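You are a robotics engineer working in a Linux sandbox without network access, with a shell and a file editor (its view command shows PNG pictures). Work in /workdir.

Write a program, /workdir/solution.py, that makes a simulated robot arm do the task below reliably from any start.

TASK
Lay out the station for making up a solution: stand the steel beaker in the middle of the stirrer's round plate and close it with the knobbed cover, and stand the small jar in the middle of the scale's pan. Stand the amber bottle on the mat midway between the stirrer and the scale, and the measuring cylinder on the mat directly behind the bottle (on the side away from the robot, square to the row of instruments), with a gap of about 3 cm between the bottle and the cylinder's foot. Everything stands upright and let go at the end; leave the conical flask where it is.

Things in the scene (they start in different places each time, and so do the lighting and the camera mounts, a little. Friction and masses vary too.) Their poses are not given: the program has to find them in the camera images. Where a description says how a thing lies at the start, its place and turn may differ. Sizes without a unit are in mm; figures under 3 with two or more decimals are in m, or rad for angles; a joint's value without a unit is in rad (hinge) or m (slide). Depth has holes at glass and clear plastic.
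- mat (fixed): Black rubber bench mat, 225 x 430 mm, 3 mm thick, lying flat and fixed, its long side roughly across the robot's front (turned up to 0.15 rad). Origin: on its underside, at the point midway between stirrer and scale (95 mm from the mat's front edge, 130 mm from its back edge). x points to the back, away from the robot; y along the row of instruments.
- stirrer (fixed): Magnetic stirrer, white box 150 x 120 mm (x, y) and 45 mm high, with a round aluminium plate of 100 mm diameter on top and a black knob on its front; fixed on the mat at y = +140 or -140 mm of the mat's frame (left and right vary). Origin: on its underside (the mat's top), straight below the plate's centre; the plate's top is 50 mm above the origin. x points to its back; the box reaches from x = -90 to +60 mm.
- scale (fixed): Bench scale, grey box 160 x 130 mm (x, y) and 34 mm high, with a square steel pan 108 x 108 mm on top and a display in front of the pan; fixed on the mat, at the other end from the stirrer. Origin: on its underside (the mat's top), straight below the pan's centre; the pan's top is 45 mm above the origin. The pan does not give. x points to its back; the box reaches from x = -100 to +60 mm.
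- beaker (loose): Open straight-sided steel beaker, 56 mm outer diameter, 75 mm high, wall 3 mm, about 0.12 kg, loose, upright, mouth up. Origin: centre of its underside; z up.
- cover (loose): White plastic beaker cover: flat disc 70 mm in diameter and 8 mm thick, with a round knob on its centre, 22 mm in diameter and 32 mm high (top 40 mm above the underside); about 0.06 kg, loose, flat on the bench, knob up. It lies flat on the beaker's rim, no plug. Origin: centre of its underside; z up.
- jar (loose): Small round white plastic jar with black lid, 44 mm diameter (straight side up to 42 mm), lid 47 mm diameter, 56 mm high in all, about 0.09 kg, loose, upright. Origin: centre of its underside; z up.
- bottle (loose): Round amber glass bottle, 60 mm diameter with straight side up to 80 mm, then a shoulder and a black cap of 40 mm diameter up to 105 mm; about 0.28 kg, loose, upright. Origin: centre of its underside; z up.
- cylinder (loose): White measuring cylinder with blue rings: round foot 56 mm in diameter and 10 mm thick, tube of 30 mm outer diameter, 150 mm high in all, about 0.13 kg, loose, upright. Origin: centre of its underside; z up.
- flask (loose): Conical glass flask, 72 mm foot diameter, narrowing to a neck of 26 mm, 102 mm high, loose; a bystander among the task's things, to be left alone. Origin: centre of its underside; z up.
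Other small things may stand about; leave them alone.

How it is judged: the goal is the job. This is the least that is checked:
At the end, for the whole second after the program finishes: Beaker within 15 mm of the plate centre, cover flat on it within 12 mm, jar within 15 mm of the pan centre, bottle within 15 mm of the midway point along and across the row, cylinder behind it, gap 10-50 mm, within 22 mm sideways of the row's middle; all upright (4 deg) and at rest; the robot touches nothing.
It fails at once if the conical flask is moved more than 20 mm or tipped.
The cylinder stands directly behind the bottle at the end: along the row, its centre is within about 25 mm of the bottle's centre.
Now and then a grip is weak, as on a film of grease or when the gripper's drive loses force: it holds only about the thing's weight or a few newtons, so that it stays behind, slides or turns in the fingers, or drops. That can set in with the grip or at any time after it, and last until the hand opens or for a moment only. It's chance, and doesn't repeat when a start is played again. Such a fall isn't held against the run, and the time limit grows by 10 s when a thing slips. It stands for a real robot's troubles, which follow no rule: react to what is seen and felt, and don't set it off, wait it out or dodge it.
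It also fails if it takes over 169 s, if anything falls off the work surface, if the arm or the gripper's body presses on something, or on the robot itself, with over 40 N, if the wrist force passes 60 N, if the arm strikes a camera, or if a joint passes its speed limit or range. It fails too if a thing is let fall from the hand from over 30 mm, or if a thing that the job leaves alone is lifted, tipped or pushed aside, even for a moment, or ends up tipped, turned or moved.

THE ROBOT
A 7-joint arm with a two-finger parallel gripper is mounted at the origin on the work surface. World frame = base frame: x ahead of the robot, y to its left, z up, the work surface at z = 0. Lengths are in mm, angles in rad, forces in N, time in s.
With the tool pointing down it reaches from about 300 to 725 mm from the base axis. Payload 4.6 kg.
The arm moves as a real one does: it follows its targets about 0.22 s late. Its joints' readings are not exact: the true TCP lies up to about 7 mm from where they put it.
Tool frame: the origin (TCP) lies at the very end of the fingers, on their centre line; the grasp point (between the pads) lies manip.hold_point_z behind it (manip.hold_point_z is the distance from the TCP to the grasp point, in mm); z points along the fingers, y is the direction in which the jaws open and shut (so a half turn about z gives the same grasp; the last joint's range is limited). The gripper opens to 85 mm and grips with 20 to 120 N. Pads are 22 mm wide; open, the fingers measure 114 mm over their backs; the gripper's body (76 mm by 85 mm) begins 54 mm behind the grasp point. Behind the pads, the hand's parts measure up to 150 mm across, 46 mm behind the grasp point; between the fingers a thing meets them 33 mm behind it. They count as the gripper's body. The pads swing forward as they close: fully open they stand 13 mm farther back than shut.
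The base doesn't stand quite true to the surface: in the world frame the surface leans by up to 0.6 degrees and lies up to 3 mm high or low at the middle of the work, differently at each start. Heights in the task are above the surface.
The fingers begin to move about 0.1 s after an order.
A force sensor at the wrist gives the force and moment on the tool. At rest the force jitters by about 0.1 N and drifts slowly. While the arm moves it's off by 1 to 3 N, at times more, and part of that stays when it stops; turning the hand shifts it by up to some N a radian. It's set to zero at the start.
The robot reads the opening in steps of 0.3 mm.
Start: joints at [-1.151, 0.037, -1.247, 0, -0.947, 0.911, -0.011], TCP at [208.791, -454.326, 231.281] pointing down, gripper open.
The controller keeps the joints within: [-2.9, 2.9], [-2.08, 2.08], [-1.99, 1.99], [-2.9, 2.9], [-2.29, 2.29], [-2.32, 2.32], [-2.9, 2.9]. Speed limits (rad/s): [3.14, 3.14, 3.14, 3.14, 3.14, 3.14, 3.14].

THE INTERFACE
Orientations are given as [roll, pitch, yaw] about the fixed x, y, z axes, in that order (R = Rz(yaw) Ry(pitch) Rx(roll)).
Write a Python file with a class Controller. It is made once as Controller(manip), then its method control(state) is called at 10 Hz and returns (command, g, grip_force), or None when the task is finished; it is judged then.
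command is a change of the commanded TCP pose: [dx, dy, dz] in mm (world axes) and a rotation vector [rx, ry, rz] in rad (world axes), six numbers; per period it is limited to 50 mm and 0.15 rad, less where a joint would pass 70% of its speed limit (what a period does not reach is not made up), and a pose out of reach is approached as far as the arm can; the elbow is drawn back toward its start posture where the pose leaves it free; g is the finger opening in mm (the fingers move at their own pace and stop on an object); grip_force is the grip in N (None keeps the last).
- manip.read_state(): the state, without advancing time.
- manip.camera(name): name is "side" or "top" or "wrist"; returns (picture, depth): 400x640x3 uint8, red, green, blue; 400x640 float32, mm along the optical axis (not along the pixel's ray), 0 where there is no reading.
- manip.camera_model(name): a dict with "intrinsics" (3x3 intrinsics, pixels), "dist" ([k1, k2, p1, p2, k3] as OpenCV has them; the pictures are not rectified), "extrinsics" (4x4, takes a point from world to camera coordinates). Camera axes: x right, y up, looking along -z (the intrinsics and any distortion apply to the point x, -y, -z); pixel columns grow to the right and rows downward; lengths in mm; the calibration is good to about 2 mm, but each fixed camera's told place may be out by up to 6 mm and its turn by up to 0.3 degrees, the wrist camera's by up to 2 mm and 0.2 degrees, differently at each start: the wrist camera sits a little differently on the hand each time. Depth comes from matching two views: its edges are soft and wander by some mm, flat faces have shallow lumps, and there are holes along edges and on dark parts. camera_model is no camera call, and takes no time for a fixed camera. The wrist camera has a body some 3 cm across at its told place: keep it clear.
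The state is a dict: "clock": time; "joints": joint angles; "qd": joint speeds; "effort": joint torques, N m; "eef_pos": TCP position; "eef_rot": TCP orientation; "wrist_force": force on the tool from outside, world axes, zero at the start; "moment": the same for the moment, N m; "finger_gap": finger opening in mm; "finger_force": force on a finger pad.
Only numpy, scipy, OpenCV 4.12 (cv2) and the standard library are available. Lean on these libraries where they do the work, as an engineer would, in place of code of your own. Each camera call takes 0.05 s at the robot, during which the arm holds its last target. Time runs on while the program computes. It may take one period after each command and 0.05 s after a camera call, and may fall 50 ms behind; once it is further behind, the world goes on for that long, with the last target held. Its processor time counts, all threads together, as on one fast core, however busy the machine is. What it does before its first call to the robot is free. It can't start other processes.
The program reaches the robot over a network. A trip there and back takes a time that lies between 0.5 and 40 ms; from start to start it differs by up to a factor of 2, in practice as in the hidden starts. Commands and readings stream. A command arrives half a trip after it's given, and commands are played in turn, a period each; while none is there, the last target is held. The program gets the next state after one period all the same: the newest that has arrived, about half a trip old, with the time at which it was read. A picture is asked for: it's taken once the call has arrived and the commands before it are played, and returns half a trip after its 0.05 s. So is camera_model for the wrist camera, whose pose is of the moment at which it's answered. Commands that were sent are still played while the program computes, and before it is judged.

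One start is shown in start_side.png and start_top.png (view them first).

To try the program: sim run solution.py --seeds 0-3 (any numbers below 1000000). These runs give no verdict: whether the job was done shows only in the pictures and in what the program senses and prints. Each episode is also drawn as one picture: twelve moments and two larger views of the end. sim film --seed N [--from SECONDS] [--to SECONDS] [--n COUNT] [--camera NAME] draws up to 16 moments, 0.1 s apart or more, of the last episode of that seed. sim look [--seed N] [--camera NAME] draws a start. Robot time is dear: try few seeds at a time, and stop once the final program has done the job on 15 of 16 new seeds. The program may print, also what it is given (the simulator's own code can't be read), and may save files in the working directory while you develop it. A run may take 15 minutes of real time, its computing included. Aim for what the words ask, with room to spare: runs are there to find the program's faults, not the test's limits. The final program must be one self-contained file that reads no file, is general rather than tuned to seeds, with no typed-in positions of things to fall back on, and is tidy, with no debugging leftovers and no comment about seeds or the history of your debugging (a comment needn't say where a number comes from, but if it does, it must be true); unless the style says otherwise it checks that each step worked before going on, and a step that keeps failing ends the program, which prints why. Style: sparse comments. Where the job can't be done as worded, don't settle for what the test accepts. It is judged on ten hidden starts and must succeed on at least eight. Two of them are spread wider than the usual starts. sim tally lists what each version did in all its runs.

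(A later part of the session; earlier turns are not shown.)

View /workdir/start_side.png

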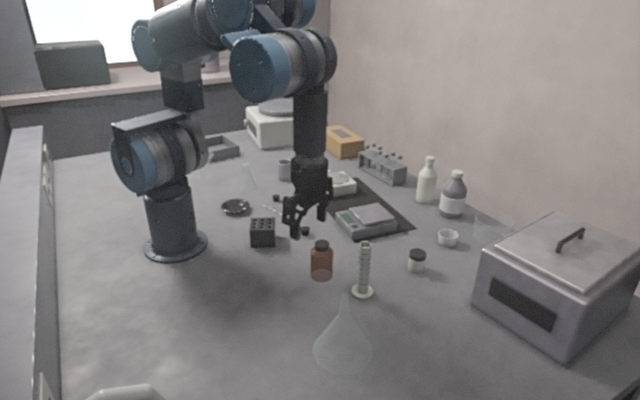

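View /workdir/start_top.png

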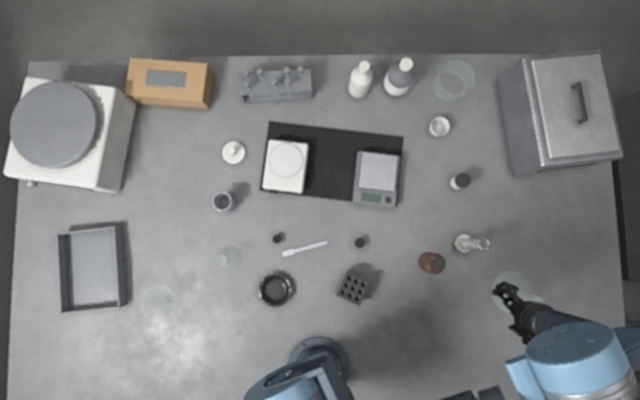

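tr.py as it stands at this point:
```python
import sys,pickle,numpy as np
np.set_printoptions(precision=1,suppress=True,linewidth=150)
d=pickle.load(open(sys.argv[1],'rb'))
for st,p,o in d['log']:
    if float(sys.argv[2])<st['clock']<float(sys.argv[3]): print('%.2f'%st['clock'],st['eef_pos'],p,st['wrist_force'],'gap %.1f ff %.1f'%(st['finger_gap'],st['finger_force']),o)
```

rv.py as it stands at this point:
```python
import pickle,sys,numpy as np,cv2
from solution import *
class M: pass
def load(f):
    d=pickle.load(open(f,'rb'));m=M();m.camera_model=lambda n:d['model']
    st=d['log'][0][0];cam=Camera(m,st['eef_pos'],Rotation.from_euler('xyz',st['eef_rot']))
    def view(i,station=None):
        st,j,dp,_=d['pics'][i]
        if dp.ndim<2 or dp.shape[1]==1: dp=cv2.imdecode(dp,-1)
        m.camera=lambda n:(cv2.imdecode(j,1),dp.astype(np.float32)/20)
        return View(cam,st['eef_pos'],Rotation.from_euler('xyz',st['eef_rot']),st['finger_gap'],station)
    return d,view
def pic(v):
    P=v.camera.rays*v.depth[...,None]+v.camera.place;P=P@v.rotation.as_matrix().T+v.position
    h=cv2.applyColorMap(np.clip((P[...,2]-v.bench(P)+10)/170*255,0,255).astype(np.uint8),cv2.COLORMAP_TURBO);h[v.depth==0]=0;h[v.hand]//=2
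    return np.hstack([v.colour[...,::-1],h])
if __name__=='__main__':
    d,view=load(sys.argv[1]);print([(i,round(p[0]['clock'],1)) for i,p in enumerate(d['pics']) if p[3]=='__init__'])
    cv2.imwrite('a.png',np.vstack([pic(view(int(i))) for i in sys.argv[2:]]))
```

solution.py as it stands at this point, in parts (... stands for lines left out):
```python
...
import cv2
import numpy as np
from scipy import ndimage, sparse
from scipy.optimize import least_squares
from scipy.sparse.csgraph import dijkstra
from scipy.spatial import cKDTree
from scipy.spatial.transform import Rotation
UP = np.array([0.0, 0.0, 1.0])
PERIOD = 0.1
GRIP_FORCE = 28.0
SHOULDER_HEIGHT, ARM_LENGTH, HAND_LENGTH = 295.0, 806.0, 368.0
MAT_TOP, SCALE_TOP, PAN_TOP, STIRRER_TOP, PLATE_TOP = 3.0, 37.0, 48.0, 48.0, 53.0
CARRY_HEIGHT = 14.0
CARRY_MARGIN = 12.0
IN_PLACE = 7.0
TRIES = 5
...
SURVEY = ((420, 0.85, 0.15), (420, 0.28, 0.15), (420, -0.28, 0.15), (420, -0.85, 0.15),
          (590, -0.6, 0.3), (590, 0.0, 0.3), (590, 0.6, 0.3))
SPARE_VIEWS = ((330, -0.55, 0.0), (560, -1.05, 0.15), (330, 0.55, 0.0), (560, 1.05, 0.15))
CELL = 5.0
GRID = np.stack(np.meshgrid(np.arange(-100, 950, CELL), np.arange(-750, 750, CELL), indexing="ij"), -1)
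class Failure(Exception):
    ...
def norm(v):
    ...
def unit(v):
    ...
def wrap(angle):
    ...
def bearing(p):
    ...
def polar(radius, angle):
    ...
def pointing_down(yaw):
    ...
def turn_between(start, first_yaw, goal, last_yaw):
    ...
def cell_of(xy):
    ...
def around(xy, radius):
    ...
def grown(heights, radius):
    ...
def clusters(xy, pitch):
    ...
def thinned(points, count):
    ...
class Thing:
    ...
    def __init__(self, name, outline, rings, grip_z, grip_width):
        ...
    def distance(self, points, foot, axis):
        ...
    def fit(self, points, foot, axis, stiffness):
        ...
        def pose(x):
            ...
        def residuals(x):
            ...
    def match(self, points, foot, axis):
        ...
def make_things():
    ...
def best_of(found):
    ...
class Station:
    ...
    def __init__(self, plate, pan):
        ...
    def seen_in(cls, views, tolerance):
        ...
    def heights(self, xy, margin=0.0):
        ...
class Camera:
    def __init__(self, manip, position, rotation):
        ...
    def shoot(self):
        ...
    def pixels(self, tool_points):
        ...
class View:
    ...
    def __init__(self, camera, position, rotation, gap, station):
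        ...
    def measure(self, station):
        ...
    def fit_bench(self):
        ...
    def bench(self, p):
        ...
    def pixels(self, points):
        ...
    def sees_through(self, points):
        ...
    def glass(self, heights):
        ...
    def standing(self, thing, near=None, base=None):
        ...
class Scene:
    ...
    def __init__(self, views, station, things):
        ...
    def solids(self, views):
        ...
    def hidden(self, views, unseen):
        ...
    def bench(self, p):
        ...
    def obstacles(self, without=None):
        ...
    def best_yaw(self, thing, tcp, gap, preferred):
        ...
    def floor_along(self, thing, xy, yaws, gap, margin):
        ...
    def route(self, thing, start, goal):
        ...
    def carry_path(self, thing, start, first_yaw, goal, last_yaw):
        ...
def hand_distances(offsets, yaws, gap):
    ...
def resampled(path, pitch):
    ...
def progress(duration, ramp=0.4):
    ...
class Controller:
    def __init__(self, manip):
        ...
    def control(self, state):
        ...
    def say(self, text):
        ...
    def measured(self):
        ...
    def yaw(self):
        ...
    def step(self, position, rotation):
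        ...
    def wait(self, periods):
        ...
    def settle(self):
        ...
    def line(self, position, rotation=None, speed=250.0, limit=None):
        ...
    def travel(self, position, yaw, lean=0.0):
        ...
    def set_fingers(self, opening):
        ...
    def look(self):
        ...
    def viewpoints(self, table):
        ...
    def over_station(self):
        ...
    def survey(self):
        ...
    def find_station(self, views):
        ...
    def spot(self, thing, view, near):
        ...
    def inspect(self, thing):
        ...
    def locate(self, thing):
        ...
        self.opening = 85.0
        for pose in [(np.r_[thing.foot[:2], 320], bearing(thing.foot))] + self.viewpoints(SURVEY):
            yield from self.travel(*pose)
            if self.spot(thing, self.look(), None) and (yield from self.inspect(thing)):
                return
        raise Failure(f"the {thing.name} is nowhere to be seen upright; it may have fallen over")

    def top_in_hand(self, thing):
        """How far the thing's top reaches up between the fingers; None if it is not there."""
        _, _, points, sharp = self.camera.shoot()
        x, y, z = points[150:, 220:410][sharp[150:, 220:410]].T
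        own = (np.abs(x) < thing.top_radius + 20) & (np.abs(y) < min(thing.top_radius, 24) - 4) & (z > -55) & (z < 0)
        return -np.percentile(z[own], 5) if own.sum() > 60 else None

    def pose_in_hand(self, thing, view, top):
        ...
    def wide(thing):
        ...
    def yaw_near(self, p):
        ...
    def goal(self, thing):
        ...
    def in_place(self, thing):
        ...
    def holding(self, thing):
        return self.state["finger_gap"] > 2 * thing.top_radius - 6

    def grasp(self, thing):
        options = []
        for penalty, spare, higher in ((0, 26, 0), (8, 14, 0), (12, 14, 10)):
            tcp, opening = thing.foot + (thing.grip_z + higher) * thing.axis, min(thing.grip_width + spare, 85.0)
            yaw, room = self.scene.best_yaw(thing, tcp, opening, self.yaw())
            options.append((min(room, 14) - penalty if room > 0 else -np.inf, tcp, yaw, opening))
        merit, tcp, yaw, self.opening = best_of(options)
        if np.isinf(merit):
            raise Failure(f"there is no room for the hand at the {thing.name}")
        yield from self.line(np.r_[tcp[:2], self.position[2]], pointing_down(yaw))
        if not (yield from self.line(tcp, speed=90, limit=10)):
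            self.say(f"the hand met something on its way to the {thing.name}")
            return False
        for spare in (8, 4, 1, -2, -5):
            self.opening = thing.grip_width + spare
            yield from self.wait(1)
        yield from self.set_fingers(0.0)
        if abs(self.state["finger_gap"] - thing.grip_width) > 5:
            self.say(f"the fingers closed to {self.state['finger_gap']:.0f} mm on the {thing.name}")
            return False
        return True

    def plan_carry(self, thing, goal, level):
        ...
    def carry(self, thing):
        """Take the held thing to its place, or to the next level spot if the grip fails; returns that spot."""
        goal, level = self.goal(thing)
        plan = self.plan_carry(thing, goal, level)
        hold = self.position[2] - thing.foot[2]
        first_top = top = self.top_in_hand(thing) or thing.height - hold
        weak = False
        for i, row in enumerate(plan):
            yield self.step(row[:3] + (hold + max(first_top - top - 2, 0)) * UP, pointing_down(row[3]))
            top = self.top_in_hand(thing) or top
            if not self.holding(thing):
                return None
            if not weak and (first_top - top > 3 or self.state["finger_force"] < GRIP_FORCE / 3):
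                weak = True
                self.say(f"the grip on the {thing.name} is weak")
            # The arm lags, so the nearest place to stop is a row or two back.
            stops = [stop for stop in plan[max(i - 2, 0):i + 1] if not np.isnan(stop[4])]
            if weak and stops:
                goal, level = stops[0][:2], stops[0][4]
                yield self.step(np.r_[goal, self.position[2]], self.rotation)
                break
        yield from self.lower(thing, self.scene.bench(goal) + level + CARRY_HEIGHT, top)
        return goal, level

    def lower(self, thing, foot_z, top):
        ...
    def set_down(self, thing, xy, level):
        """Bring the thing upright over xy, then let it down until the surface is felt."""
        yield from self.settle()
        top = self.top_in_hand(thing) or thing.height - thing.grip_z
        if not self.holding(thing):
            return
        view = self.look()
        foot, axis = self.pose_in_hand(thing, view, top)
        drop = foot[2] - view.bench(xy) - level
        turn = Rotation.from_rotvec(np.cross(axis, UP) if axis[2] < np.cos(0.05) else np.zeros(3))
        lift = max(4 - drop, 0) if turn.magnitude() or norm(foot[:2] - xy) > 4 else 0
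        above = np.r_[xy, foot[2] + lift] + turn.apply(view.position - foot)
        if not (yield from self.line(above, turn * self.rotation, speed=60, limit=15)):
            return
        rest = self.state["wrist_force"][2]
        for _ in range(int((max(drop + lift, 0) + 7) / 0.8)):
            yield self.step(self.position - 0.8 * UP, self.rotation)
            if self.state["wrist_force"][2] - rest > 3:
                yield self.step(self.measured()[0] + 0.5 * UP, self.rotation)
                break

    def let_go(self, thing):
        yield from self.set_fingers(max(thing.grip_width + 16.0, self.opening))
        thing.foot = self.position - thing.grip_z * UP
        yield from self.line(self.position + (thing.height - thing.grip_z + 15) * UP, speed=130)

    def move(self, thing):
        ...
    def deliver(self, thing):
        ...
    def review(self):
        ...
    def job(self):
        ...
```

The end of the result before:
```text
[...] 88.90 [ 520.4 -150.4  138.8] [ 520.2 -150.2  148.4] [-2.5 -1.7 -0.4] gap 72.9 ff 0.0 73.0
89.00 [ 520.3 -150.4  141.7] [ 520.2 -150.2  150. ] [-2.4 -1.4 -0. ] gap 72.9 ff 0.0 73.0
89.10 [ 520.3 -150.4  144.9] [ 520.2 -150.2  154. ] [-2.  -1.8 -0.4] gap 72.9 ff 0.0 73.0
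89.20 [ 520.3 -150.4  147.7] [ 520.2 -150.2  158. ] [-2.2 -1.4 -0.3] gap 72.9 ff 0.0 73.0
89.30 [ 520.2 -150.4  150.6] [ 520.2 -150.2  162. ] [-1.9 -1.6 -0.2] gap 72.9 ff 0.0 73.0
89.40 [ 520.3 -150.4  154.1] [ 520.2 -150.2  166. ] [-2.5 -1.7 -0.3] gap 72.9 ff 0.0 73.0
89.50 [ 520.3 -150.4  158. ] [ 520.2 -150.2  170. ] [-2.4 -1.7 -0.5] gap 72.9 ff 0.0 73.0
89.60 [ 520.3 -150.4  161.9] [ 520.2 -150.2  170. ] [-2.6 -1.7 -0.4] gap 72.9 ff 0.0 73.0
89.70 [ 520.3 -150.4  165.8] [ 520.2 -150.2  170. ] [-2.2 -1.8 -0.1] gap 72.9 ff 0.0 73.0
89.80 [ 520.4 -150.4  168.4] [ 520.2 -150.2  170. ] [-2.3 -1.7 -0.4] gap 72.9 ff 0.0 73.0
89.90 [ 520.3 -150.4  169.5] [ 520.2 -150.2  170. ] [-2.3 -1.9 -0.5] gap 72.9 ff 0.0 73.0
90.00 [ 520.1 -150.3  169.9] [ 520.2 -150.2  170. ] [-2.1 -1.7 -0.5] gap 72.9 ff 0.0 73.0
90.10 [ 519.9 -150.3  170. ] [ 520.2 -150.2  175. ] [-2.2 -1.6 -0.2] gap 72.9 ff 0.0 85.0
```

```bash
cd /workdir; python3 tr.py data/r91119.pkl 21.2 23.4|cut -c1-100; echo; python3 tr.py data/r96462.pkl 60 61.3; echo; python3 tr.py data/r13010.pkl 115 116.3;echo;  python3 tr.py data/r1030.pkl 43.8 45.3
python3 - <<'E'
from rv import *
for f in ('data/r91119.pkl','old/r711.pkl','old/r41566.pkl'):
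    d,view=load(f);m=M();m.camera_model=lambda n:d['model'];c=Controller(m);st=d['log'][0][0];c.camera=Camera(m,st['eef_pos'],Rotation.from_euler('xyz',st['eef_rot']))
    last=None;out=[]
    for st,j,dp,w in d['pics']:
        if w!='top_in_hand':continue
        t=min(c.things,key=lambda t:abs(t.grip_width-1-st['finger_gap']))
        m.camera=lambda n:(None,cv2.imdecode(dp,-1).astype(np.float32)/20)
        if t is not last: out.append([t.name,round(st['clock'],1)]);last=t
        out[-1].append(round(float(c.top_in_hand(t) or 0),1))
    for o in out[:5]:print(o[:22], min(o[2:]),max(o[2:]))
E
python3 - <<'E'
s=open('/workdir/solution.py').read()
def rep(a,b):
    global s
    assert a in s,a
    s=s.replace(a,b)
rep('> 2 * thing.top_radius - 6','> thing.grip_width - 5')
rep('''        yield from self.set_fingers(0.0)
''','''        # Should the thing slip out, the fingers stop short instead of wedging down on its top.
        yield from self.set_fingers(thing.grip_width - 8.0)
''')
rep('''        top = self.top_in_hand(thing) or thing.height - thing.grip_z
        if not self.holding(thing):
            return
''','''        top = self.top_in_hand(thing)
        if top is None or not self.holding(thing):
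            self.say(f"the {thing.name} is lost from the hand")
            return
''')
rep("self.set_fingers(max(thing.grip_width + 16.0, self.opening))","self.set_fingers(max(thing.grip_width + 16.0, self.opening))")
open('/workdir/solution.py','w').write(s)
E
cat solution.py
```

```text
21.25 [ 362.4 -270.8  112.1] [ 361.9 -270.5  111.4] [-0.7  1.7 15.8] gap 30.2 ff 26.4 0.0
21.35 [ 362.4 -270.8  112.1] [ 361.9 -270.5  111.4] [-0.6  1.7 15.5] gap 30.2 ff 26.4 0.0
21.45 [ 362.4 -270.8  112.1] [ 361.9 -270.5  111.4] [-0.8  1.8 15.4] gap 30.2 ff 26.4 0.0
21.55 [ 362.4 -270.8  112.1] [ 361.9 -270.5  113.8] [-0.9  1.9 14.7] gap 30.2 ff 26.4 0.0
21.70 [ 362.5 -270.9  112.2] [ 361.9 -270.5  118.6] [-0.9  2.  14.9] gap 30.2 ff 26.4 0.0
21.85 [ 362.3 -270.8  112.3] [ 361.9 -270.5  123.3] [ 0.  -0.7 -0.9] gap 30.2 ff 27.7 0.0
22.00 [ 362.2 -270.6  115.6] [ 361.9 -270.5  125.7] [ 0.3 -0.3 -1.6] gap 30.2 ff 27.8 0.0
22.15 [ 362.2 -270.7  120.5] [ 361.9 -270.5  125.7] [ 0.3 -0.2 -1.3] gap 30.2 ff 27.8 0.0
22.31 [ 362.2 -270.7  124.1] [ 364.7 -267.4  125.7] [ 0.1 -0.3 -1.4] gap 30.2 ff 27.8 0.0
22.46 [ 362.2 -270.6  125.4] [ 361.9 -270.5  125.7] [ 0.1 -0.4 -0.6] gap 30.4 ff 5.9 0.0
22.61 [ 363.5 -269.   125.9] [ 361.9 -270.5  125.7] [ 0.2 -0.3 -1.3] gap 29.6 ff 29.2 0.0
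22.71 [ 363.5 -269.   126. ] [ 361.9 -270.5  125.7] [ 0.5 -0.5 -1.5] gap 29.6 ff 29.2 0.0
22.81 [ 363.  -269.7  126. ] [ 361.9 -270.5  125.7] [ 0.1 -0.5 -1.2] gap 29.6 ff 29.2 0.0
22.91 [ 362.6 -270.1  126. ] [ 361.9 -270.5  125.7] [ 0.1 -0.8 -1.5] gap 29.6 ff 29.2 0.0
23.01 [ 362.4 -270.4  126. ] [ 362.  -270.5  125.8] [ 0.2 -0.7 -1.4] gap 29.6 ff 29.2 0.0
23.21 [ 362.2 -270.6  126.1] [ 362.  -270.3  125.9] [ 0.3 -0.5 -1.4] gap 29.6 ff 29.2 0.0
23.31 [ 362.2 -270.6  126.1] [ 362.1 -270.2  126. ] [ 0.3 -0.6 -1.3] gap 29.6 ff 29.2 0.0

60.02 [561.4 252.9  41.4] [561.4 253.1  39.4] [-2.4 -3.9 -0.1] gap 69.7 ff 0.0 57
60.12 [561.5 252.9  40.5] [561.4 253.1  39.4] [-2.5 -4.  -0.3] gap 60.1 ff 0.0 54
60.23 [561.5 253.   40.1] [561.4 253.1  39.4] [-2.6 -4.  -0.2] gap 57.1 ff 0.1 51
60.33 [561.7 253.   40.3] [561.4 253.1  39.4] [-5.8 -4.9 16.9] gap 55.5 ff 26.5 0.0
60.42 [561.7 253.   40.1] [561.4 253.1  39.4] [-3.6 -4.5 -0.9] gap 54.2 ff 28.4 0.0
60.52 [561.8 253.1  39.9] [561.4 253.1  39.4] [-2.6 -3.7  0.3] gap 54.5 ff 4.5 0.0
60.62 [561.8 253.1  39.8] [561.4 253.1  41.9] [-2.6 -4.   0.1] gap 54.5 ff 2.8 0.0
60.77 [561.8 253.1  39.8] [561.4 253.1  41.9] [-2.2 -3.8  0.2] gap 54.5 ff 2.8 0.0
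60.92 [561.2 252.8  39.8] [561.4 253.1  41.9] [-2.6 -4.2 -0.4] gap 54.5 ff 2.7 0.0
61.02 [561.1 252.8  40.6] [561.4 253.1  41.9] [-2.5 -4.3 -0.4] gap 54.5 ff 2.7 0.0
61.12 [561.3 252.9  41.3] [561.4 253.1  41.9] [-2.6 -4.4 -0.2] gap 54.5 ff 2.6 0.0
61.23 [561.3 252.9  41.7] [561.4 253.1  41.9] [-2.5 -4.3 -0.3] gap 54.5 ff 2.6 0.0

115.08 [524.3 295.   19. ] [524.3 295.2  17. ] [-1.1  0.3 -0.5] gap 34.7 ff 0.0 23
115.17 [524.4 295.   18. ] [524.3 295.2  17. ] [-0.6  0.3  0.4] gap 26.2 ff 0.0 20
115.28 [524.4 295.1  17.6] [524.3 295.2  17. ] [-0.9  0.1  0.3] gap 23.0 ff 0.0 17
115.38 [524.5 295.1  17.6] [524.3 295.2  17. ] [-3.5 -0.9 15.3] gap 21.1 ff 27.3 0.0
115.47 [524.5 295.1  17.6] [524.3 295.2  17. ] [-3.5 -1.2 15.2] gap 21.1 ff 27.3 0.0
115.58 [524.5 295.1  17.4] [524.3 295.2  17. ] [-0.9  0.2  0.1] gap 21.6 ff 9.1 0.0
115.67 [524.6 295.1  17.3] [524.3 295.2  19.5] [-1.   0.2  0.6] gap 21.9 ff 2.6 0.0
115.83 [524.6 295.1  17.3] [524.3 295.2  19.5] [-1.   0.2  0.5] gap 21.9 ff 2.5 0.0
115.98 [524.3 295.   17.5] [524.3 295.2  19.5] [-0.7  0.1  0.1] gap 21.9 ff 2.4 0.0
116.08 [524.1 294.8  18.3] [524.3 295.2  19.5] [-0.7 -0.1  0.1] gap 21.9 ff 2.3 0.0
116.18 [524.2 294.9  18.9] [524.3 295.2  19.5] [-0.8 -0.1  0. ] gap 21.9 ff 2.3 0.0
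116.28 [524.3 295.   19.3] [524.3 295.2  19.5] [-1.  0. -0.] gap 21.9 ff 2.3 0.0

43.88 [ 354.3 -248.3   74.1] [ 354.2 -248.1   65.6] [-0.5  1.3 -0.2] gap 84.9 ff 0.0 68
43.98 [ 354.3 -248.3   69.9] [ 354.2 -248.1   65.6] [-0.9  1.4  0.4] gap 84.9 ff 0.0 64
44.08 [ 354.3 -248.3   67.6] [ 354.2 -248.1   65.6] [-0.9  1.1  0.2] gap 72.9 ff 0.0 61
44.18 [ 354.3 -248.3   66.6] [ 354.2 -248.1   65.6] [-0.7  0.9  0.1] gap 64.1 ff 0.0 58
44.28 [ 354.3 -248.3   66.2] [ 354.2 -248.1   65.6] [-0.9  0.9  0.5] gap 60.9 ff 0.0 55
44.38 [ 354.4 -248.4   66.3] [ 354.2 -248.1   65.6] [-4.8  3.  23.6] gap 59.0 ff 25.0 0.0
44.48 [ 354.4 -248.4   66.2] [ 354.2 -248.1   65.6] [-0.9  1.2  3.5] gap 58.7 ff 33.0 0.0
44.58 [ 354.4 -248.3   66. ] [ 354.2 -248.1   65.6] [-0.3  1.2  0.9] gap 59.5 ff 8.8 0.0
44.68 [ 354.4 -248.3   66. ] [ 354.2 -248.1   68.1] [-0.4  1.3  0.8] gap 59.5 ff 8.2 0.0
44.84 [ 354.4 -248.3   65.9] [ 354.2 -248.1   68.1] [-0.5  1.2  0.8] gap 59.5 ff 8.1 0.0
44.99 [ 354.2 -248.2   66.2] [ 354.2 -248.1   68.1] [-0.5  1.4 -0.7] gap 59.5 ff 7.9 0.0
45.09 [ 354.2 -248.2   67. ] [ 354.2 -248.1   68.1] [-0.5  1.6 -1.1] gap 59.5 ff 7.6 0.0
45.19 [ 354.3 -248.2   67.6] [ 354.2 -248.1   68.1] [-0.5  1.5 -0.5] gap 59.5 ff 7.4 0.0
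45.29 [ 354.3 -248.2   67.9] [ 354.2 -248.1   68.1] [-0.3  1.5 -0.6] gap 59.5 ff 7.3 0.0
['cylinder', 21.6, 39.8, 39.8, 39.7, 39.7, 39.7, 39.6, 34.9, 34.6, 39.9, 39.9, 39.9, 39.8, 39.8, 39.8, 39.9, 39.9, 39.9, 39.9, 39.8, 39.9] 34.6 39.9
['bottle', 46.9, 48.1, 48.1, 47.9, 47.9, 47.9, 47.9, 47.9, 47.9, 47.9, 47.9, 47.9, 47.9, 47.9, 47.9, 47.9, 47.9, 47.9, 47.9, 47.9, 47.9] 47.9 48.1
['beaker', 62.4, 39.7, 39.8, 39.7, 39.7, 39.7, 39.6, 39.6, 39.6, 39.7, 39.7, 39.7, 39.6, 39.7, 39.6, 39.7, 39.6, 39.7, 39.7, 39.7, 39.7] 2.2 39.8
['cover', 67.9, 52.7] 52.7 52.7
['beaker', 73.9, 39.8, 39.8, 39.8, 39.8, 39.7, 39.8, 39.8, 39.7, 39.8, 39.8, 39.8, 39.8, 39.8, 39.7, 39.8, 39.7, 39.8, 39.7, 39.8, 39.8] 39.7 39.8
['cylinder', 21.0, 38.9, 39.1, 38.9, 38.9, 38.9, 38.9, 38.9, 38.9, 38.9, 38.9, 38.9, 38.9, 38.9, 38.9, 38.9, 38.9, 38.9, 38.8, 38.9, 38.9] 38.8 39.1
['bottle', 39.4, 47.7, 47.7, 47.6, 47.6, 47.6, 47.6, 47.6, 47.6, 47.6, 47.6, 47.6, 47.6, 47.6, 47.6, 47.6, 47.6, 47.6, 47.6, 47.6, 47.6] 47.6 47.7
['beaker', 55.8, 39.4, 39.3, 39.2, 39.2, 39.2, 39.2, 39.3, 39.2, 39.2, 39.2, 39.3, 39.3, 39.3, 39.2, 39.3, 39.3, 39.2, 39.2, 39.3, 39.3] 39.2 39.4
['jar', 72.0, 39.8, 39.8, 39.7, 39.7, 39.7, 39.7, 39.7, 39.7, 39.7, 39.7, 39.7, 39.7, 39.7, 39.7, 39.7, 39.7, 39.7, 39.7, 39.7, 39.7] 39.7 39.8
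['cover', 89.3, 27.6, 27.6, 27.5, 27.5, 27.5, 27.5, 27.5, 27.5, 27.5, 27.5, 27.5, 27.5, 27.6, 27.5, 27.6, 27.5, 27.5, 27.5, 27.6, 27.5] 27.4 27.6
['cylinder', 20.6, 40.2, 40.1, 40.0, 40.0, 40.0, 40.0, 40.1, 40.1, 40.0, 40.0, 40.1, 40.0, 40.1, 40.1, 40.1, 40.0, 40.0, 40.0, 40.0, 40.1] 39.9 40.2
['bottle', 36.5, 48.1, 48.1, 47.9, 47.9, 47.9, 47.9, 47.9, 47.9, 47.9, 47.9, 47.9, 47.9, 47.9, 47.9, 47.9, 48.0, 47.9, 47.9, 47.9, 47.9] 47.9 48.1
['beaker', 52.8, 39.6, 39.5, 39.5, 39.5, 39.6, 39.5, 39.5, 39.5, 39.5, 39.5, 39.5, 39.5, 39.5, 39.5, 39.5, 39.5, 39.5, 39.5, 39.5, 39.5] 39.5 39.6
['jar', 69.2, 40.1, 40.1, 40.0, 40.0, 40.0, 40.0, 40.0, 40.0, 40.0, 40.0, 40.0, 40.0, 40.0, 40.0, 40.0, 40.0, 40.1, 40.0, 40.0, 40.0] 40.0 40.1
['cover', 87.4, 28.1, 28.2, 28.0, 28.1, 28.1, 28.1, 28.1, 28.1, 28.2, 28.1, 28.2, 28.1, 28.1, 28.1, 28.1, 28.1, 28.1, 28.1, 28.1, 28.1] 28.0 28.2
"""Lay out the solution station, working from the wrist camera's depth. Units: mm, rad, N, s."""
import cv2
import numpy as np
from scipy import ndimage, sparse
from scipy.optimize import least_squares
from scipy.sparse.csgraph import dijkstra
from scipy.spatial import cKDTree
from scipy.spatial.transform import Rotation

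UP = np.array([0.0, 0.0, 1.0])
PERIOD = 0.1
GRIP_FORCE = 28.0
SHOULDER_HEIGHT, ARM_LENGTH, HAND_LENGTH = 295.0, 806.0, 368.0
MAT_TOP, SCALE_TOP, PAN_TOP, STIRRER_TOP, PLATE_TOP = 3.0, 37.0, 48.0, 48.0, 53.0
CARRY_HEIGHT = 14.0
CARRY_MARGIN = 12.0
IN_PLACE = 7.0
TRIES = 5
# Viewpoints that cover the arm's reach, as (radius, bearing, outward lean).
SURVEY = ((420, 0.85, 0.15), (420, 0.28, 0.15), (420, -0.28, 0.15), (420, -0.85, 0.15),
          (590, -0.6, 0.3), (590, 0.0, 0.3), (590, 0.6, 0.3))
SPARE_VIEWS = ((330, -0.55, 0.0), (560, -1.05, 0.15), (330, 0.55, 0.0), (560, 1.05, 0.15))

CELL = 5.0
GRID = np.stack(np.meshgrid(np.arange(-100, 950, CELL), np.arange(-750, 750, CELL), indexing="ij"), -1)


class Failure(Exception):
    pass


def norm(v):
    return np.linalg.norm(v, axis=-1)


def unit(v):
    return v / max(norm(v), 1e-9)


def wrap(angle):
    return (angle + np.pi) % (2 * np.pi) - np.pi


def bearing(p):
    return np.arctan2(p[1], p[0])


def polar(radius, angle):
    return radius * np.array([np.cos(angle), np.sin(angle)])


def pointing_down(yaw):
    return Rotation.from_euler("xyz", [np.pi, 0, yaw])


def turn_between(start, first_yaw, goal, last_yaw):
    """Change of yaw that keeps the last joint inside its range."""
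    return bearing(goal) - bearing(start) + wrap(last_yaw - bearing(goal)) - wrap(first_yaw - bearing(start))


def cell_of(xy):
    ij = np.rint((xy[..., :2] - GRID[0, 0]) / CELL).astype(int)
    return ij[..., 0].clip(0, GRID.shape[0] - 1), ij[..., 1].clip(0, GRID.shape[1] - 1)


def around(xy, radius):
    return norm(GRID - xy[:2]) <= radius


def grown(heights, radius):
    size = 2 * int(round(radius / CELL)) + 1
    return cv2.dilate(heights, cv2.getStructuringElement(cv2.MORPH_ELLIPSE, (size, size)))


def clusters(xy, pitch):
    """Split points into touching groups; yields the indices of each."""
    if len(xy):
        ij = ((xy - xy.min(0)) / pitch).astype(int)
        mask = np.zeros(ij.max(0) + 1, bool)
        mask[ij[:, 0], ij[:, 1]] = True
        labels = ndimage.label(mask, np.ones((3, 3)))[0][ij[:, 0], ij[:, 1]]
        for label in np.flatnonzero(np.bincount(labels) >= 15):
            yield np.flatnonzero(labels == label)


def thinned(points, count):
    return points[np.linspace(0, len(points) - 1, min(count, len(points))).astype(int)]


class Thing:
    """A solid of revolution. outline is its (r, z) section; rings are (r, z) circles seen from above."""

    def __init__(self, name, outline, rings, grip_z, grip_width):
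        self.name, self.rings, self.grip_z, self.grip_width = name, rings, grip_z, grip_width
        outline = np.array(outline, float)
        self.radius, self.height = outline.max(0)
        self.top_radius = outline[outline[:, 1] == self.height, 0].max()
        self.shoulder = outline[outline[:, 0] == self.radius, 1].max()
        solid = np.zeros((1000, 800), np.uint8)
        for side in (1, -1):
            cv2.fillPoly(solid, [np.rint(outline * [4 * side, 4] + [400, 200]).astype(np.int32)], 1)
        self.field = (cv2.distanceTransform(1 - solid, cv2.DIST_L2, 5)
                      - cv2.distanceTransform(solid, cv2.DIST_L2, 5)) / 4
        self.foot, self.axis = None, UP

    def distance(self, points, foot, axis):
        z = (points - foot) @ axis
        r = norm(points - foot - z[:, None] * axis)
        return ndimage.map_coordinates(self.field, [4 * z + 200, 4 * r + 400], order=1, mode="nearest")

    def fit(self, points, foot, axis, stiffness):
        """Refine a pose against surface points; stiffness holds the axis to its first guess."""
        points = thinned(points, 500)
        across = np.linalg.svd(axis[None])[2][1:]
        top = foot + self.height * axis

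        def pose(x):
            turned = unit(axis + x[3:] @ across / 50)
            return top + x[:3] - self.height * turned, turned

        def residuals(x):
            return np.r_[self.distance(points, *pose(x)), 0.05 * x[:3], np.repeat(stiffness * x[3:] / 10, 100)]

        x = np.zeros(5)
        for scale in (4.0, 1.0):
            x = least_squares(lambda y: residuals(y - 100), x + 100, loss="cauchy", f_scale=scale,
                              diff_step=2e-3, max_nfev=12, xtol=1e-4, ftol=1e-3).x - 100
        return pose(x)

    def match(self, points, foot, axis):
        """Share of the points that lie on the model, times the share of its rings that is seen."""
        angles = np.linspace(0, 2 * np.pi, 16, endpoint=False)
        circle = polar(1.0, angles).T @ np.linalg.svd(axis[None])[2][1:]
        marks = np.vstack([foot + r * circle + z * axis for r, z in self.rings])
        seen = np.mean(cKDTree(points).query(marks)[0] < 6)
        return seen * np.mean(np.abs(self.distance(points, foot, axis)) < 3)


def make_things():
    """Tallest first, the order in which they are moved. Thin walls are given by their mid-surface."""
    return [
        Thing("cylinder", [(0, 0), (28, 0), (28, 10), (14, 10), (14, 150), (0, 150)], [(14, 144)], 110, 30),
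        Thing("bottle", [(0, 0), (30, 0), (30, 80), (20, 90), (20, 105), (0, 105)], [(7, 105), (15, 105)], 58, 60),
        Thing("beaker", [(0, 5), (26, 5), (26, 75), (0, 75)], [(26, 68)], 35, 56),
        Thing("jar", [(0, 0), (22, 0), (22, 42), (23.5, 42), (23.5, 56), (0, 56)], [(8, 56), (18, 56)], 17, 47),
        Thing("cover", [(0, 0), (35, 0), (35, 8), (11, 8), (11, 40), (0, 40)], [(6, 40), (28, 8)], 13, 22),
    ]


def best_of(found):
    return max(found, key=lambda entry: entry[0], default=(0.0, None, None))


class Station:
    """The mat's frame, from the centres of the stirrer's plate and the scale's pan."""

    def __init__(self, plate, pan):
        self.plate, self.pan, self.middle = plate, pan, (plate + pan) / 2
        self.row = unit(plate - pan)
        self.back = np.array([self.row[1], -self.row[0]]) * np.sign(self.row[1])

    @classmethod
    def seen_in(cls, views, tolerance):
        tops = np.vstack([view.points[(view.heights > 45) & (view.heights < 56), :2] for view in views])
        _, cells, counts = np.unique(np.rint(tops / CELL) @ [1, 1e4], return_inverse=True, return_counts=True)
        tops = tops[counts[cells] > 2]
        plates, pans = [], []
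        for group in clusters(tops, 3):
            corners = cv2.boxPoints(cv2.minAreaRect(tops[group].astype(np.float32))).astype(float)
            short, long = sorted((corners[1] - corners[0], corners[2] - corners[1]), key=norm)
            size = np.array([norm(short), norm(long)])
            if np.abs(size - [121, 151]).max() < tolerance:
                plates.append(corners.mean(0) + 15 * unit(long) * np.sign(long[0]))
            if np.abs(size - 109).max() < tolerance:
                pans.append(corners.mean(0))
        pairs = [(abs(norm(plate - pan) - 280), plate, pan) for plate in plates for pan in pans]
        error, plate, pan = min(pairs, key=lambda pair: pair[0], default=(np.inf, None, None))
        return cls(plate, pan) if error < tolerance else None

    def heights(self, xy, margin=0.0):
        x, y = (xy - self.middle) @ self.back, (xy - self.middle) @ self.row
        out = np.zeros(x.shape, np.float32)
        for x0, x1, y0, half, top in ((-95, 130, 0, 215, MAT_TOP), (-100, 60, -140, 65, SCALE_TOP),
                                      (-54, 54, -140, 54, PAN_TOP), (-90, 60, 140, 60, STIRRER_TOP)):
            out[(x > x0 - margin) & (x < x1 + margin) & (np.abs(y - y0) < half + margin)] = top
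        out[np.hypot(x, y - 140) < 50 + margin] = PLATE_TOP
        return out


class Camera:
    def __init__(self, manip, position, rotation):
        self.manip = manip
        model = manip.camera_model("wrist")
        self.intrinsics, self.dist = np.array(model["intrinsics"]), np.array(model["dist"])
        pixels = np.stack(np.meshgrid(np.arange(640.0), np.arange(400.0)), -1).reshape(-1, 1, 2)
< truncated lines 269-561 >
...est) > limit:
                yield self.step(self.measured()[0] + 3 * unit(start - position), self.rotation)
                return False
        return True

    def travel(self, position, yaw, lean=0.0):
        """Swing round the base to a pose, above everything on the way."""
        start = self.position
        f = np.linspace(0, 1, 40)
        angles = bearing(start) + f * wrap(bearing(position) - bearing(start))
        xy = polar(norm(start[:2]) + f * (norm(position[:2]) - norm(start[:2])), angles).T
        z = start[2] + f * (position[2] - start[2])
        if self.scene:
            obstacles = self.scene.obstacles()
            floor = np.maximum(grown(obstacles, 70), grown(obstacles, 100) - 48)[cell_of(xy)] + self.scene.bench(xy) + 25
            z = np.maximum(z, (floor - 0.7 * norm(xy[:, None] - xy)).max(1))
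        if z[0] > start[2] + 3:
            yield from self.line(np.r_[start[:2], z[0]])
        path = resampled(np.c_[xy, z], 5)
        yaw0 = self.yaw()
        tilt0, tilt = (pointing_down(yaw0).inv() * self.rotation).as_rotvec(), np.array([0, lean, 0])
        turn = turn_between(start, yaw0, position, yaw)
        for f in progress(max(5 * len(path) / 380, np.hypot(turn, norm(tilt - tilt0)) / 1.2)):
            rotation = pointing_down(yaw0 + f * turn) * Rotation.from_rotvec(tilt0 + f * (tilt - tilt0))
            yield self.step(path[round(f * (len(path) - 1))], rotation)
        yield from self.settle()

    def set_fingers(self, opening):
        self.opening = opening
        yield from self.wait(2)
        for _ in range(20):
            before = self.state["finger_gap"]
            yield from self.wait(1)
            if abs(self.state["finger_gap"] - before) < 0.4:
                break

    # Seeing.

    def look(self):
        return View(self.camera, *self.measured(), self.state["finger_gap"], self.station)

    def viewpoints(self, table):
        side = -1 if bearing(self.position) < 0 else 1
        return [(np.r_[polar(radius, side * angle), 350], side * angle, lean) for radius, angle, lean in table]

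    def over_station(self):
        return self.travel(np.r_[self.station.middle - 10 * self.station.back, 270], bearing(self.station.back))

    def survey(self):
        views = []
        for pose in self.viewpoints(SURVEY):
            yield from self.travel(*pose)
            views.append(self.look())
        yield from self.find_station(views)
        spare = self.viewpoints(SPARE_VIEWS)
        for thing in self.things:
            found = [view.standing(thing) for view in views]
            while best_of(found)[0] < 0.7 and spare:
                yield from self.travel(*spare.pop(0))
                views.append(self.look())
                found.append(views[-1].standing(thing))
            score, thing.foot, thing.axis = best_of(found)
            if score < 0.5:
                raise Failure(f"the {thing.name} is not to be found")
        self.scene = Scene(views, self.station, self.things)

    def find_station(self, views):
        self.station = Station.seen_in(views, 28)
        if self.station is None:
            raise Failure("the stirrer and the scale are not to be found")
        yield from self.over_station()
        views.append(self.look())
        self.station = Station.seen_in(views[-1:], 9)
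        if self.station is None:
            raise Failure("the stirrer and the scale cannot be measured")
        for view in views:
            view.measure(self.station)

    def spot(self, thing, view, near):
        """Update the thing's pose from a view; False if it is not seen standing."""
        on_beaker = [PLATE_TOP + self.named["beaker"].height] if thing.name == "cover" else []
        for base in [None] + on_beaker + ([0, SCALE_TOP, PAN_TOP] if near is not None else []):
            score, foot, axis = view.standing(thing, near, base)
            if score > 0.6 and all(norm(foot - other.foot) > 25 for other in self.things if other is not thing):
                thing.foot, thing.axis = foot, axis
                return True
        return False

    def inspect(self, thing):
        tcp = thing.foot + thing.grip_z * UP
        yaw = self.yaw()
        if norm(self.position[:2] - tcp[:2]) > 15:
            yaw = self.scene.best_yaw(thing, tcp, self.wide(thing), self.yaw_near(tcp))[0]
        self.opening = max(self.wide(thing), 60.0)
        yield from self.travel(thing.foot + (thing.height + 45) * UP, yaw)
        return self.spot(thing, self.look(), thing.foot)

    def locate(self, thing):
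        """Measure the thing from close above, searching for it if it is not where it was last seen."""
        if (yield from self.inspect(thing)):
            return
        self.say(f"searching for the {thing.name}")
        self.opening = 85.0
        for pose in [(np.r_[thing.foot[:2], 320], bearing(thing.foot))] + self.viewpoints(SURVEY):
            yield from self.travel(*pose)
            if self.spot(thing, self.look(), None) and (yield from self.inspect(thing)):
                return
        raise Failure(f"the {thing.name} is nowhere to be seen upright; it may have fallen over")

    def top_in_hand(self, thing):
        """How far the thing's top reaches up between the fingers; None if it is not there."""
        _, _, points, sharp = self.camera.shoot()
        x, y, z = points[150:, 220:410][sharp[150:, 220:410]].T
        own = (np.abs(x) < thing.top_radius + 20) & (np.abs(y) < min(thing.top_radius, 24) - 4) & (z > -55) & (z < 0)
        return -np.percentile(z[own], 5) if own.sum() > 60 else None

    def pose_in_hand(self, thing, view, top):
        foot, axis = view.position + (top - thing.height) * UP, UP
        points = view.points[view.raised & (norm(view.points - view.position) < 160)]
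        for _ in range(2):
            own = points[(thing.distance(points, foot, axis) < 12) & (points[:, 2] > foot[2] + 4)]
            if len(own) > 50:
                foot, axis = thing.fit(own, foot, axis, 0.1)
        return foot, axis

    # Handling.

    @staticmethod
    def wide(thing):
        return min(thing.grip_width + 26.0, 85.0)

    def yaw_near(self, p):
        return bearing(p) + 0.5 * wrap(self.yaw() - bearing(self.position))

    def goal(self, thing):
        """Where the thing belongs, and the height of that surface above the bench."""
        station = self.station
        bottle, cylinder, beaker = self.named["bottle"], self.named["cylinder"], self.named["beaker"]
        return {"cylinder": (station.middle + (bottle.radius + 30 + cylinder.radius) * station.back, MAT_TOP),
                "bottle": (station.middle, MAT_TOP),
                "jar": (station.pan, PAN_TOP),
                "beaker": (station.plate, PLATE_TOP),
                "cover": (beaker.foot[:2], PLATE_TOP + beaker.height)}[thing.name]

    def in_place(self, thing):
        xy, level = self.goal(thing)
        return (norm(thing.foot[:2] - xy) < IN_PLACE and thing.axis[2] > np.cos(0.1)
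                and abs(thing.foot[2] - self.scene.bench(xy) - level) < 8)

    def holding(self, thing):
        return self.state["finger_gap"] > thing.grip_width - 5

    def grasp(self, thing):
        options = []
        for penalty, spare, higher in ((0, 26, 0), (8, 14, 0), (12, 14, 10)):
            tcp, opening = thing.foot + (thing.grip_z + higher) * thing.axis, min(thing.grip_width + spare, 85.0)
            yaw, room = self.scene.best_yaw(thing, tcp, opening, self.yaw())
            options.append((min(room, 14) - penalty if room > 0 else -np.inf, tcp, yaw, opening))
        merit, tcp, yaw, self.opening = best_of(options)
        if np.isinf(merit):
            raise Failure(f"there is no room for the hand at the {thing.name}")
        yield from self.line(np.r_[tcp[:2], self.position[2]], pointing_down(yaw))
        if not (yield from self.line(tcp, speed=90, limit=10)):
            self.say(f"the hand met something on its way to the {thing.name}")
            return False
        for spare in (8, 4, 1, -2, -5):
            self.opening = thing.grip_width + spare
            yield from self.wait(1)
        # Should the thing slip out, the fingers stop short instead of wedging down on its top.
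        yield from self.set_fingers(thing.grip_width - 8.0)
        if abs(self.state["finger_gap"] - thing.grip_width) > 5:
            self.say(f"the fingers closed to {self.state['finger_gap']:.0f} mm on the {thing.name}")
            return False
        return True

    def plan_carry(self, thing, goal, level):
        """One row a period: x, y and z of the foot, yaw, and the level to stand on there (else nan)."""
        start, yaw0 = np.r_[self.position[:2], thing.foot[2]], self.yaw()
        tcp = np.r_[goal, self.scene.bench(goal) + level + thing.grip_z]
        yaw = self.scene.best_yaw(thing, tcp, self.wide(thing), self.yaw_near(goal))[0]
        path = self.scene.carry_path(thing, start, yaw0, goal, yaw0 + turn_between(start, yaw0, goal, yaw))
        rise = max(path[0, 2] - start[2], 0)
        lift = np.r_[progress(rise / 100, 0.2), 1]
        plan = [np.r_[start + f * rise * UP, yaw0, start[2] - self.scene.bench(start)] for f in lift]
        steps = np.diff(path, axis=0)
        seconds = np.r_[0, np.cumsum(np.maximum(norm(steps[:, :3]) / 170, np.abs(steps[:, 3]) / 1.2))]
        plan += [[np.interp(f * seconds[-1], seconds, column) for column in path.T] for f in progress(seconds[-1], 0.3)]
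        return np.array(plan)

    def carry(self, thing):
        """Take the held thing to its place, or to the next level spot if the grip fails; returns that spot."""
        goal, level = self.goal(thing)
        plan = self.plan_carry(thing, goal, level)
        hold = self.position[2] - thing.foot[2]
        first_top = top = self.top_in_hand(thing) or thing.height - hold
        weak = False
        for i, row in enumerate(plan):
            yield self.step(row[:3] + (hold + max(first_top - top - 2, 0)) * UP, pointing_down(row[3]))
            top = self.top_in_hand(thing) or top
            if not self.holding(thing):
                return None
            if not weak and (first_top - top > 3 or self.state["finger_force"] < GRIP_FORCE / 3):
                weak = True
                self.say(f"the grip on the {thing.name} is weak")
            # The arm lags, so the nearest place to stop is a row or two back.
            stops = [stop for stop in plan[max(i - 2, 0):i + 1] if not np.isnan(stop[4])]
            if weak and stops:
                goal, level = stops[0][:2], stops[0][4]
                yield self.step(np.r_[goal, self.position[2]], self.rotation)
                break
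        yield from self.lower(thing, self.scene.bench(goal) + level + CARRY_HEIGHT, top)
        return goal, level

    def lower(self, thing, foot_z, top):
        """Quick part of the way down, keeping an eye on the thing."""
        rest = self.state["wrist_force"][2]
        for _ in range(30):
            left = self.position[2] + top - thing.height - foot_z
            if not self.holding(thing) or left < 3 and self.measured()[0][2] < self.position[2] + 3:
                break
            if self.state["wrist_force"][2] - rest > 8:
                yield self.step(self.measured()[0] + 2 * UP, self.rotation)
                break
            yield self.step(self.position - np.clip(left, -5, 15) * UP, self.rotation)
            top = self.top_in_hand(thing) or top

    def set_down(self, thing, xy, level):
        """Bring the thing upright over xy, then let it down until the surface is felt."""
        yield from self.settle()
        top = self.top_in_hand(thing)
        if top is None or not self.holding(thing):
            self.say(f"the {thing.name} is lost from the hand")
            return
        view = self.look()
        foot, axis = self.pose_in_hand(thing, view, top)
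        drop = foot[2] - view.bench(xy) - level
        turn = Rotation.from_rotvec(np.cross(axis, UP) if axis[2] < np.cos(0.05) else np.zeros(3))
        lift = max(4 - drop, 0) if turn.magnitude() or norm(foot[:2] - xy) > 4 else 0
        above = np.r_[xy, foot[2] + lift] + turn.apply(view.position - foot)
        if not (yield from self.line(above, turn * self.rotation, speed=60, limit=15)):
            return
        rest = self.state["wrist_force"][2]
        for _ in range(int((max(drop + lift, 0) + 7) / 0.8)):
            yield self.step(self.position - 0.8 * UP, self.rotation)
            if self.state["wrist_force"][2] - rest > 3:
                yield self.step(self.measured()[0] + 0.5 * UP, self.rotation)
                break

    def let_go(self, thing):
        yield from self.set_fingers(max(thing.grip_width + 16.0, self.opening))
        thing.foot = self.position - thing.grip_z * UP
        yield from self.line(self.position + (thing.height - thing.grip_z + 15) * UP, speed=130)

    def move(self, thing):
        if (yield from self.grasp(thing)):
            spot = yield from self.carry(thing)
            if spot is None:
                self.say(f"the {thing.name} is lost from the hand")
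            else:
                yield from self.set_down(thing, *spot)
        yield from self.let_go(thing)

    def deliver(self, thing):
        yield from self.locate(thing)
        while not self.in_place(thing):
            if self.tries[thing.name] == TRIES:
                raise Failure(f"the {thing.name} is not in place after {TRIES} tries")
            self.tries[thing.name] += 1
            yield from self.move(thing)
            yield from self.locate(thing)
            beaker = self.named["beaker"]
            if thing.name == "cover" and thing.foot[2] < beaker.foot[2] + beaker.height - 10:
                # A cover that came down elsewhere may have struck the beaker.
                yield from self.deliver(beaker)
                yield from self.locate(thing)
        self.say(f"the {thing.name} is in place, {norm(thing.foot[:2] - self.goal(thing)[0]):.1f} mm off")

    def review(self):
        """The things that a look at the whole station does not show in place; the beaker is under its cover."""
        self.opening = 85.0
        yield from self.over_station()
        view = self.look()
        return [thing for thing in self.things if thing.name != "beaker"
                and not (self.spot(thing, view, thing.foot) and self.in_place(thing))]

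    def job(self):
        self.position, self.rotation = self.measured()
        self.camera = Camera(self.manip, self.position, self.rotation)
        try:
            yield from self.line(self.position + 50 * UP)
            yield from self.survey()
            for thing in self.things:
                yield from self.deliver(thing)
            for thing in (yield from self.review()):
                yield from self.deliver(thing)
            self.say("the station is laid out")
        except Failure as failure:
            self.say(f"giving up: {failure}")
        yield from self.wait(3)
```

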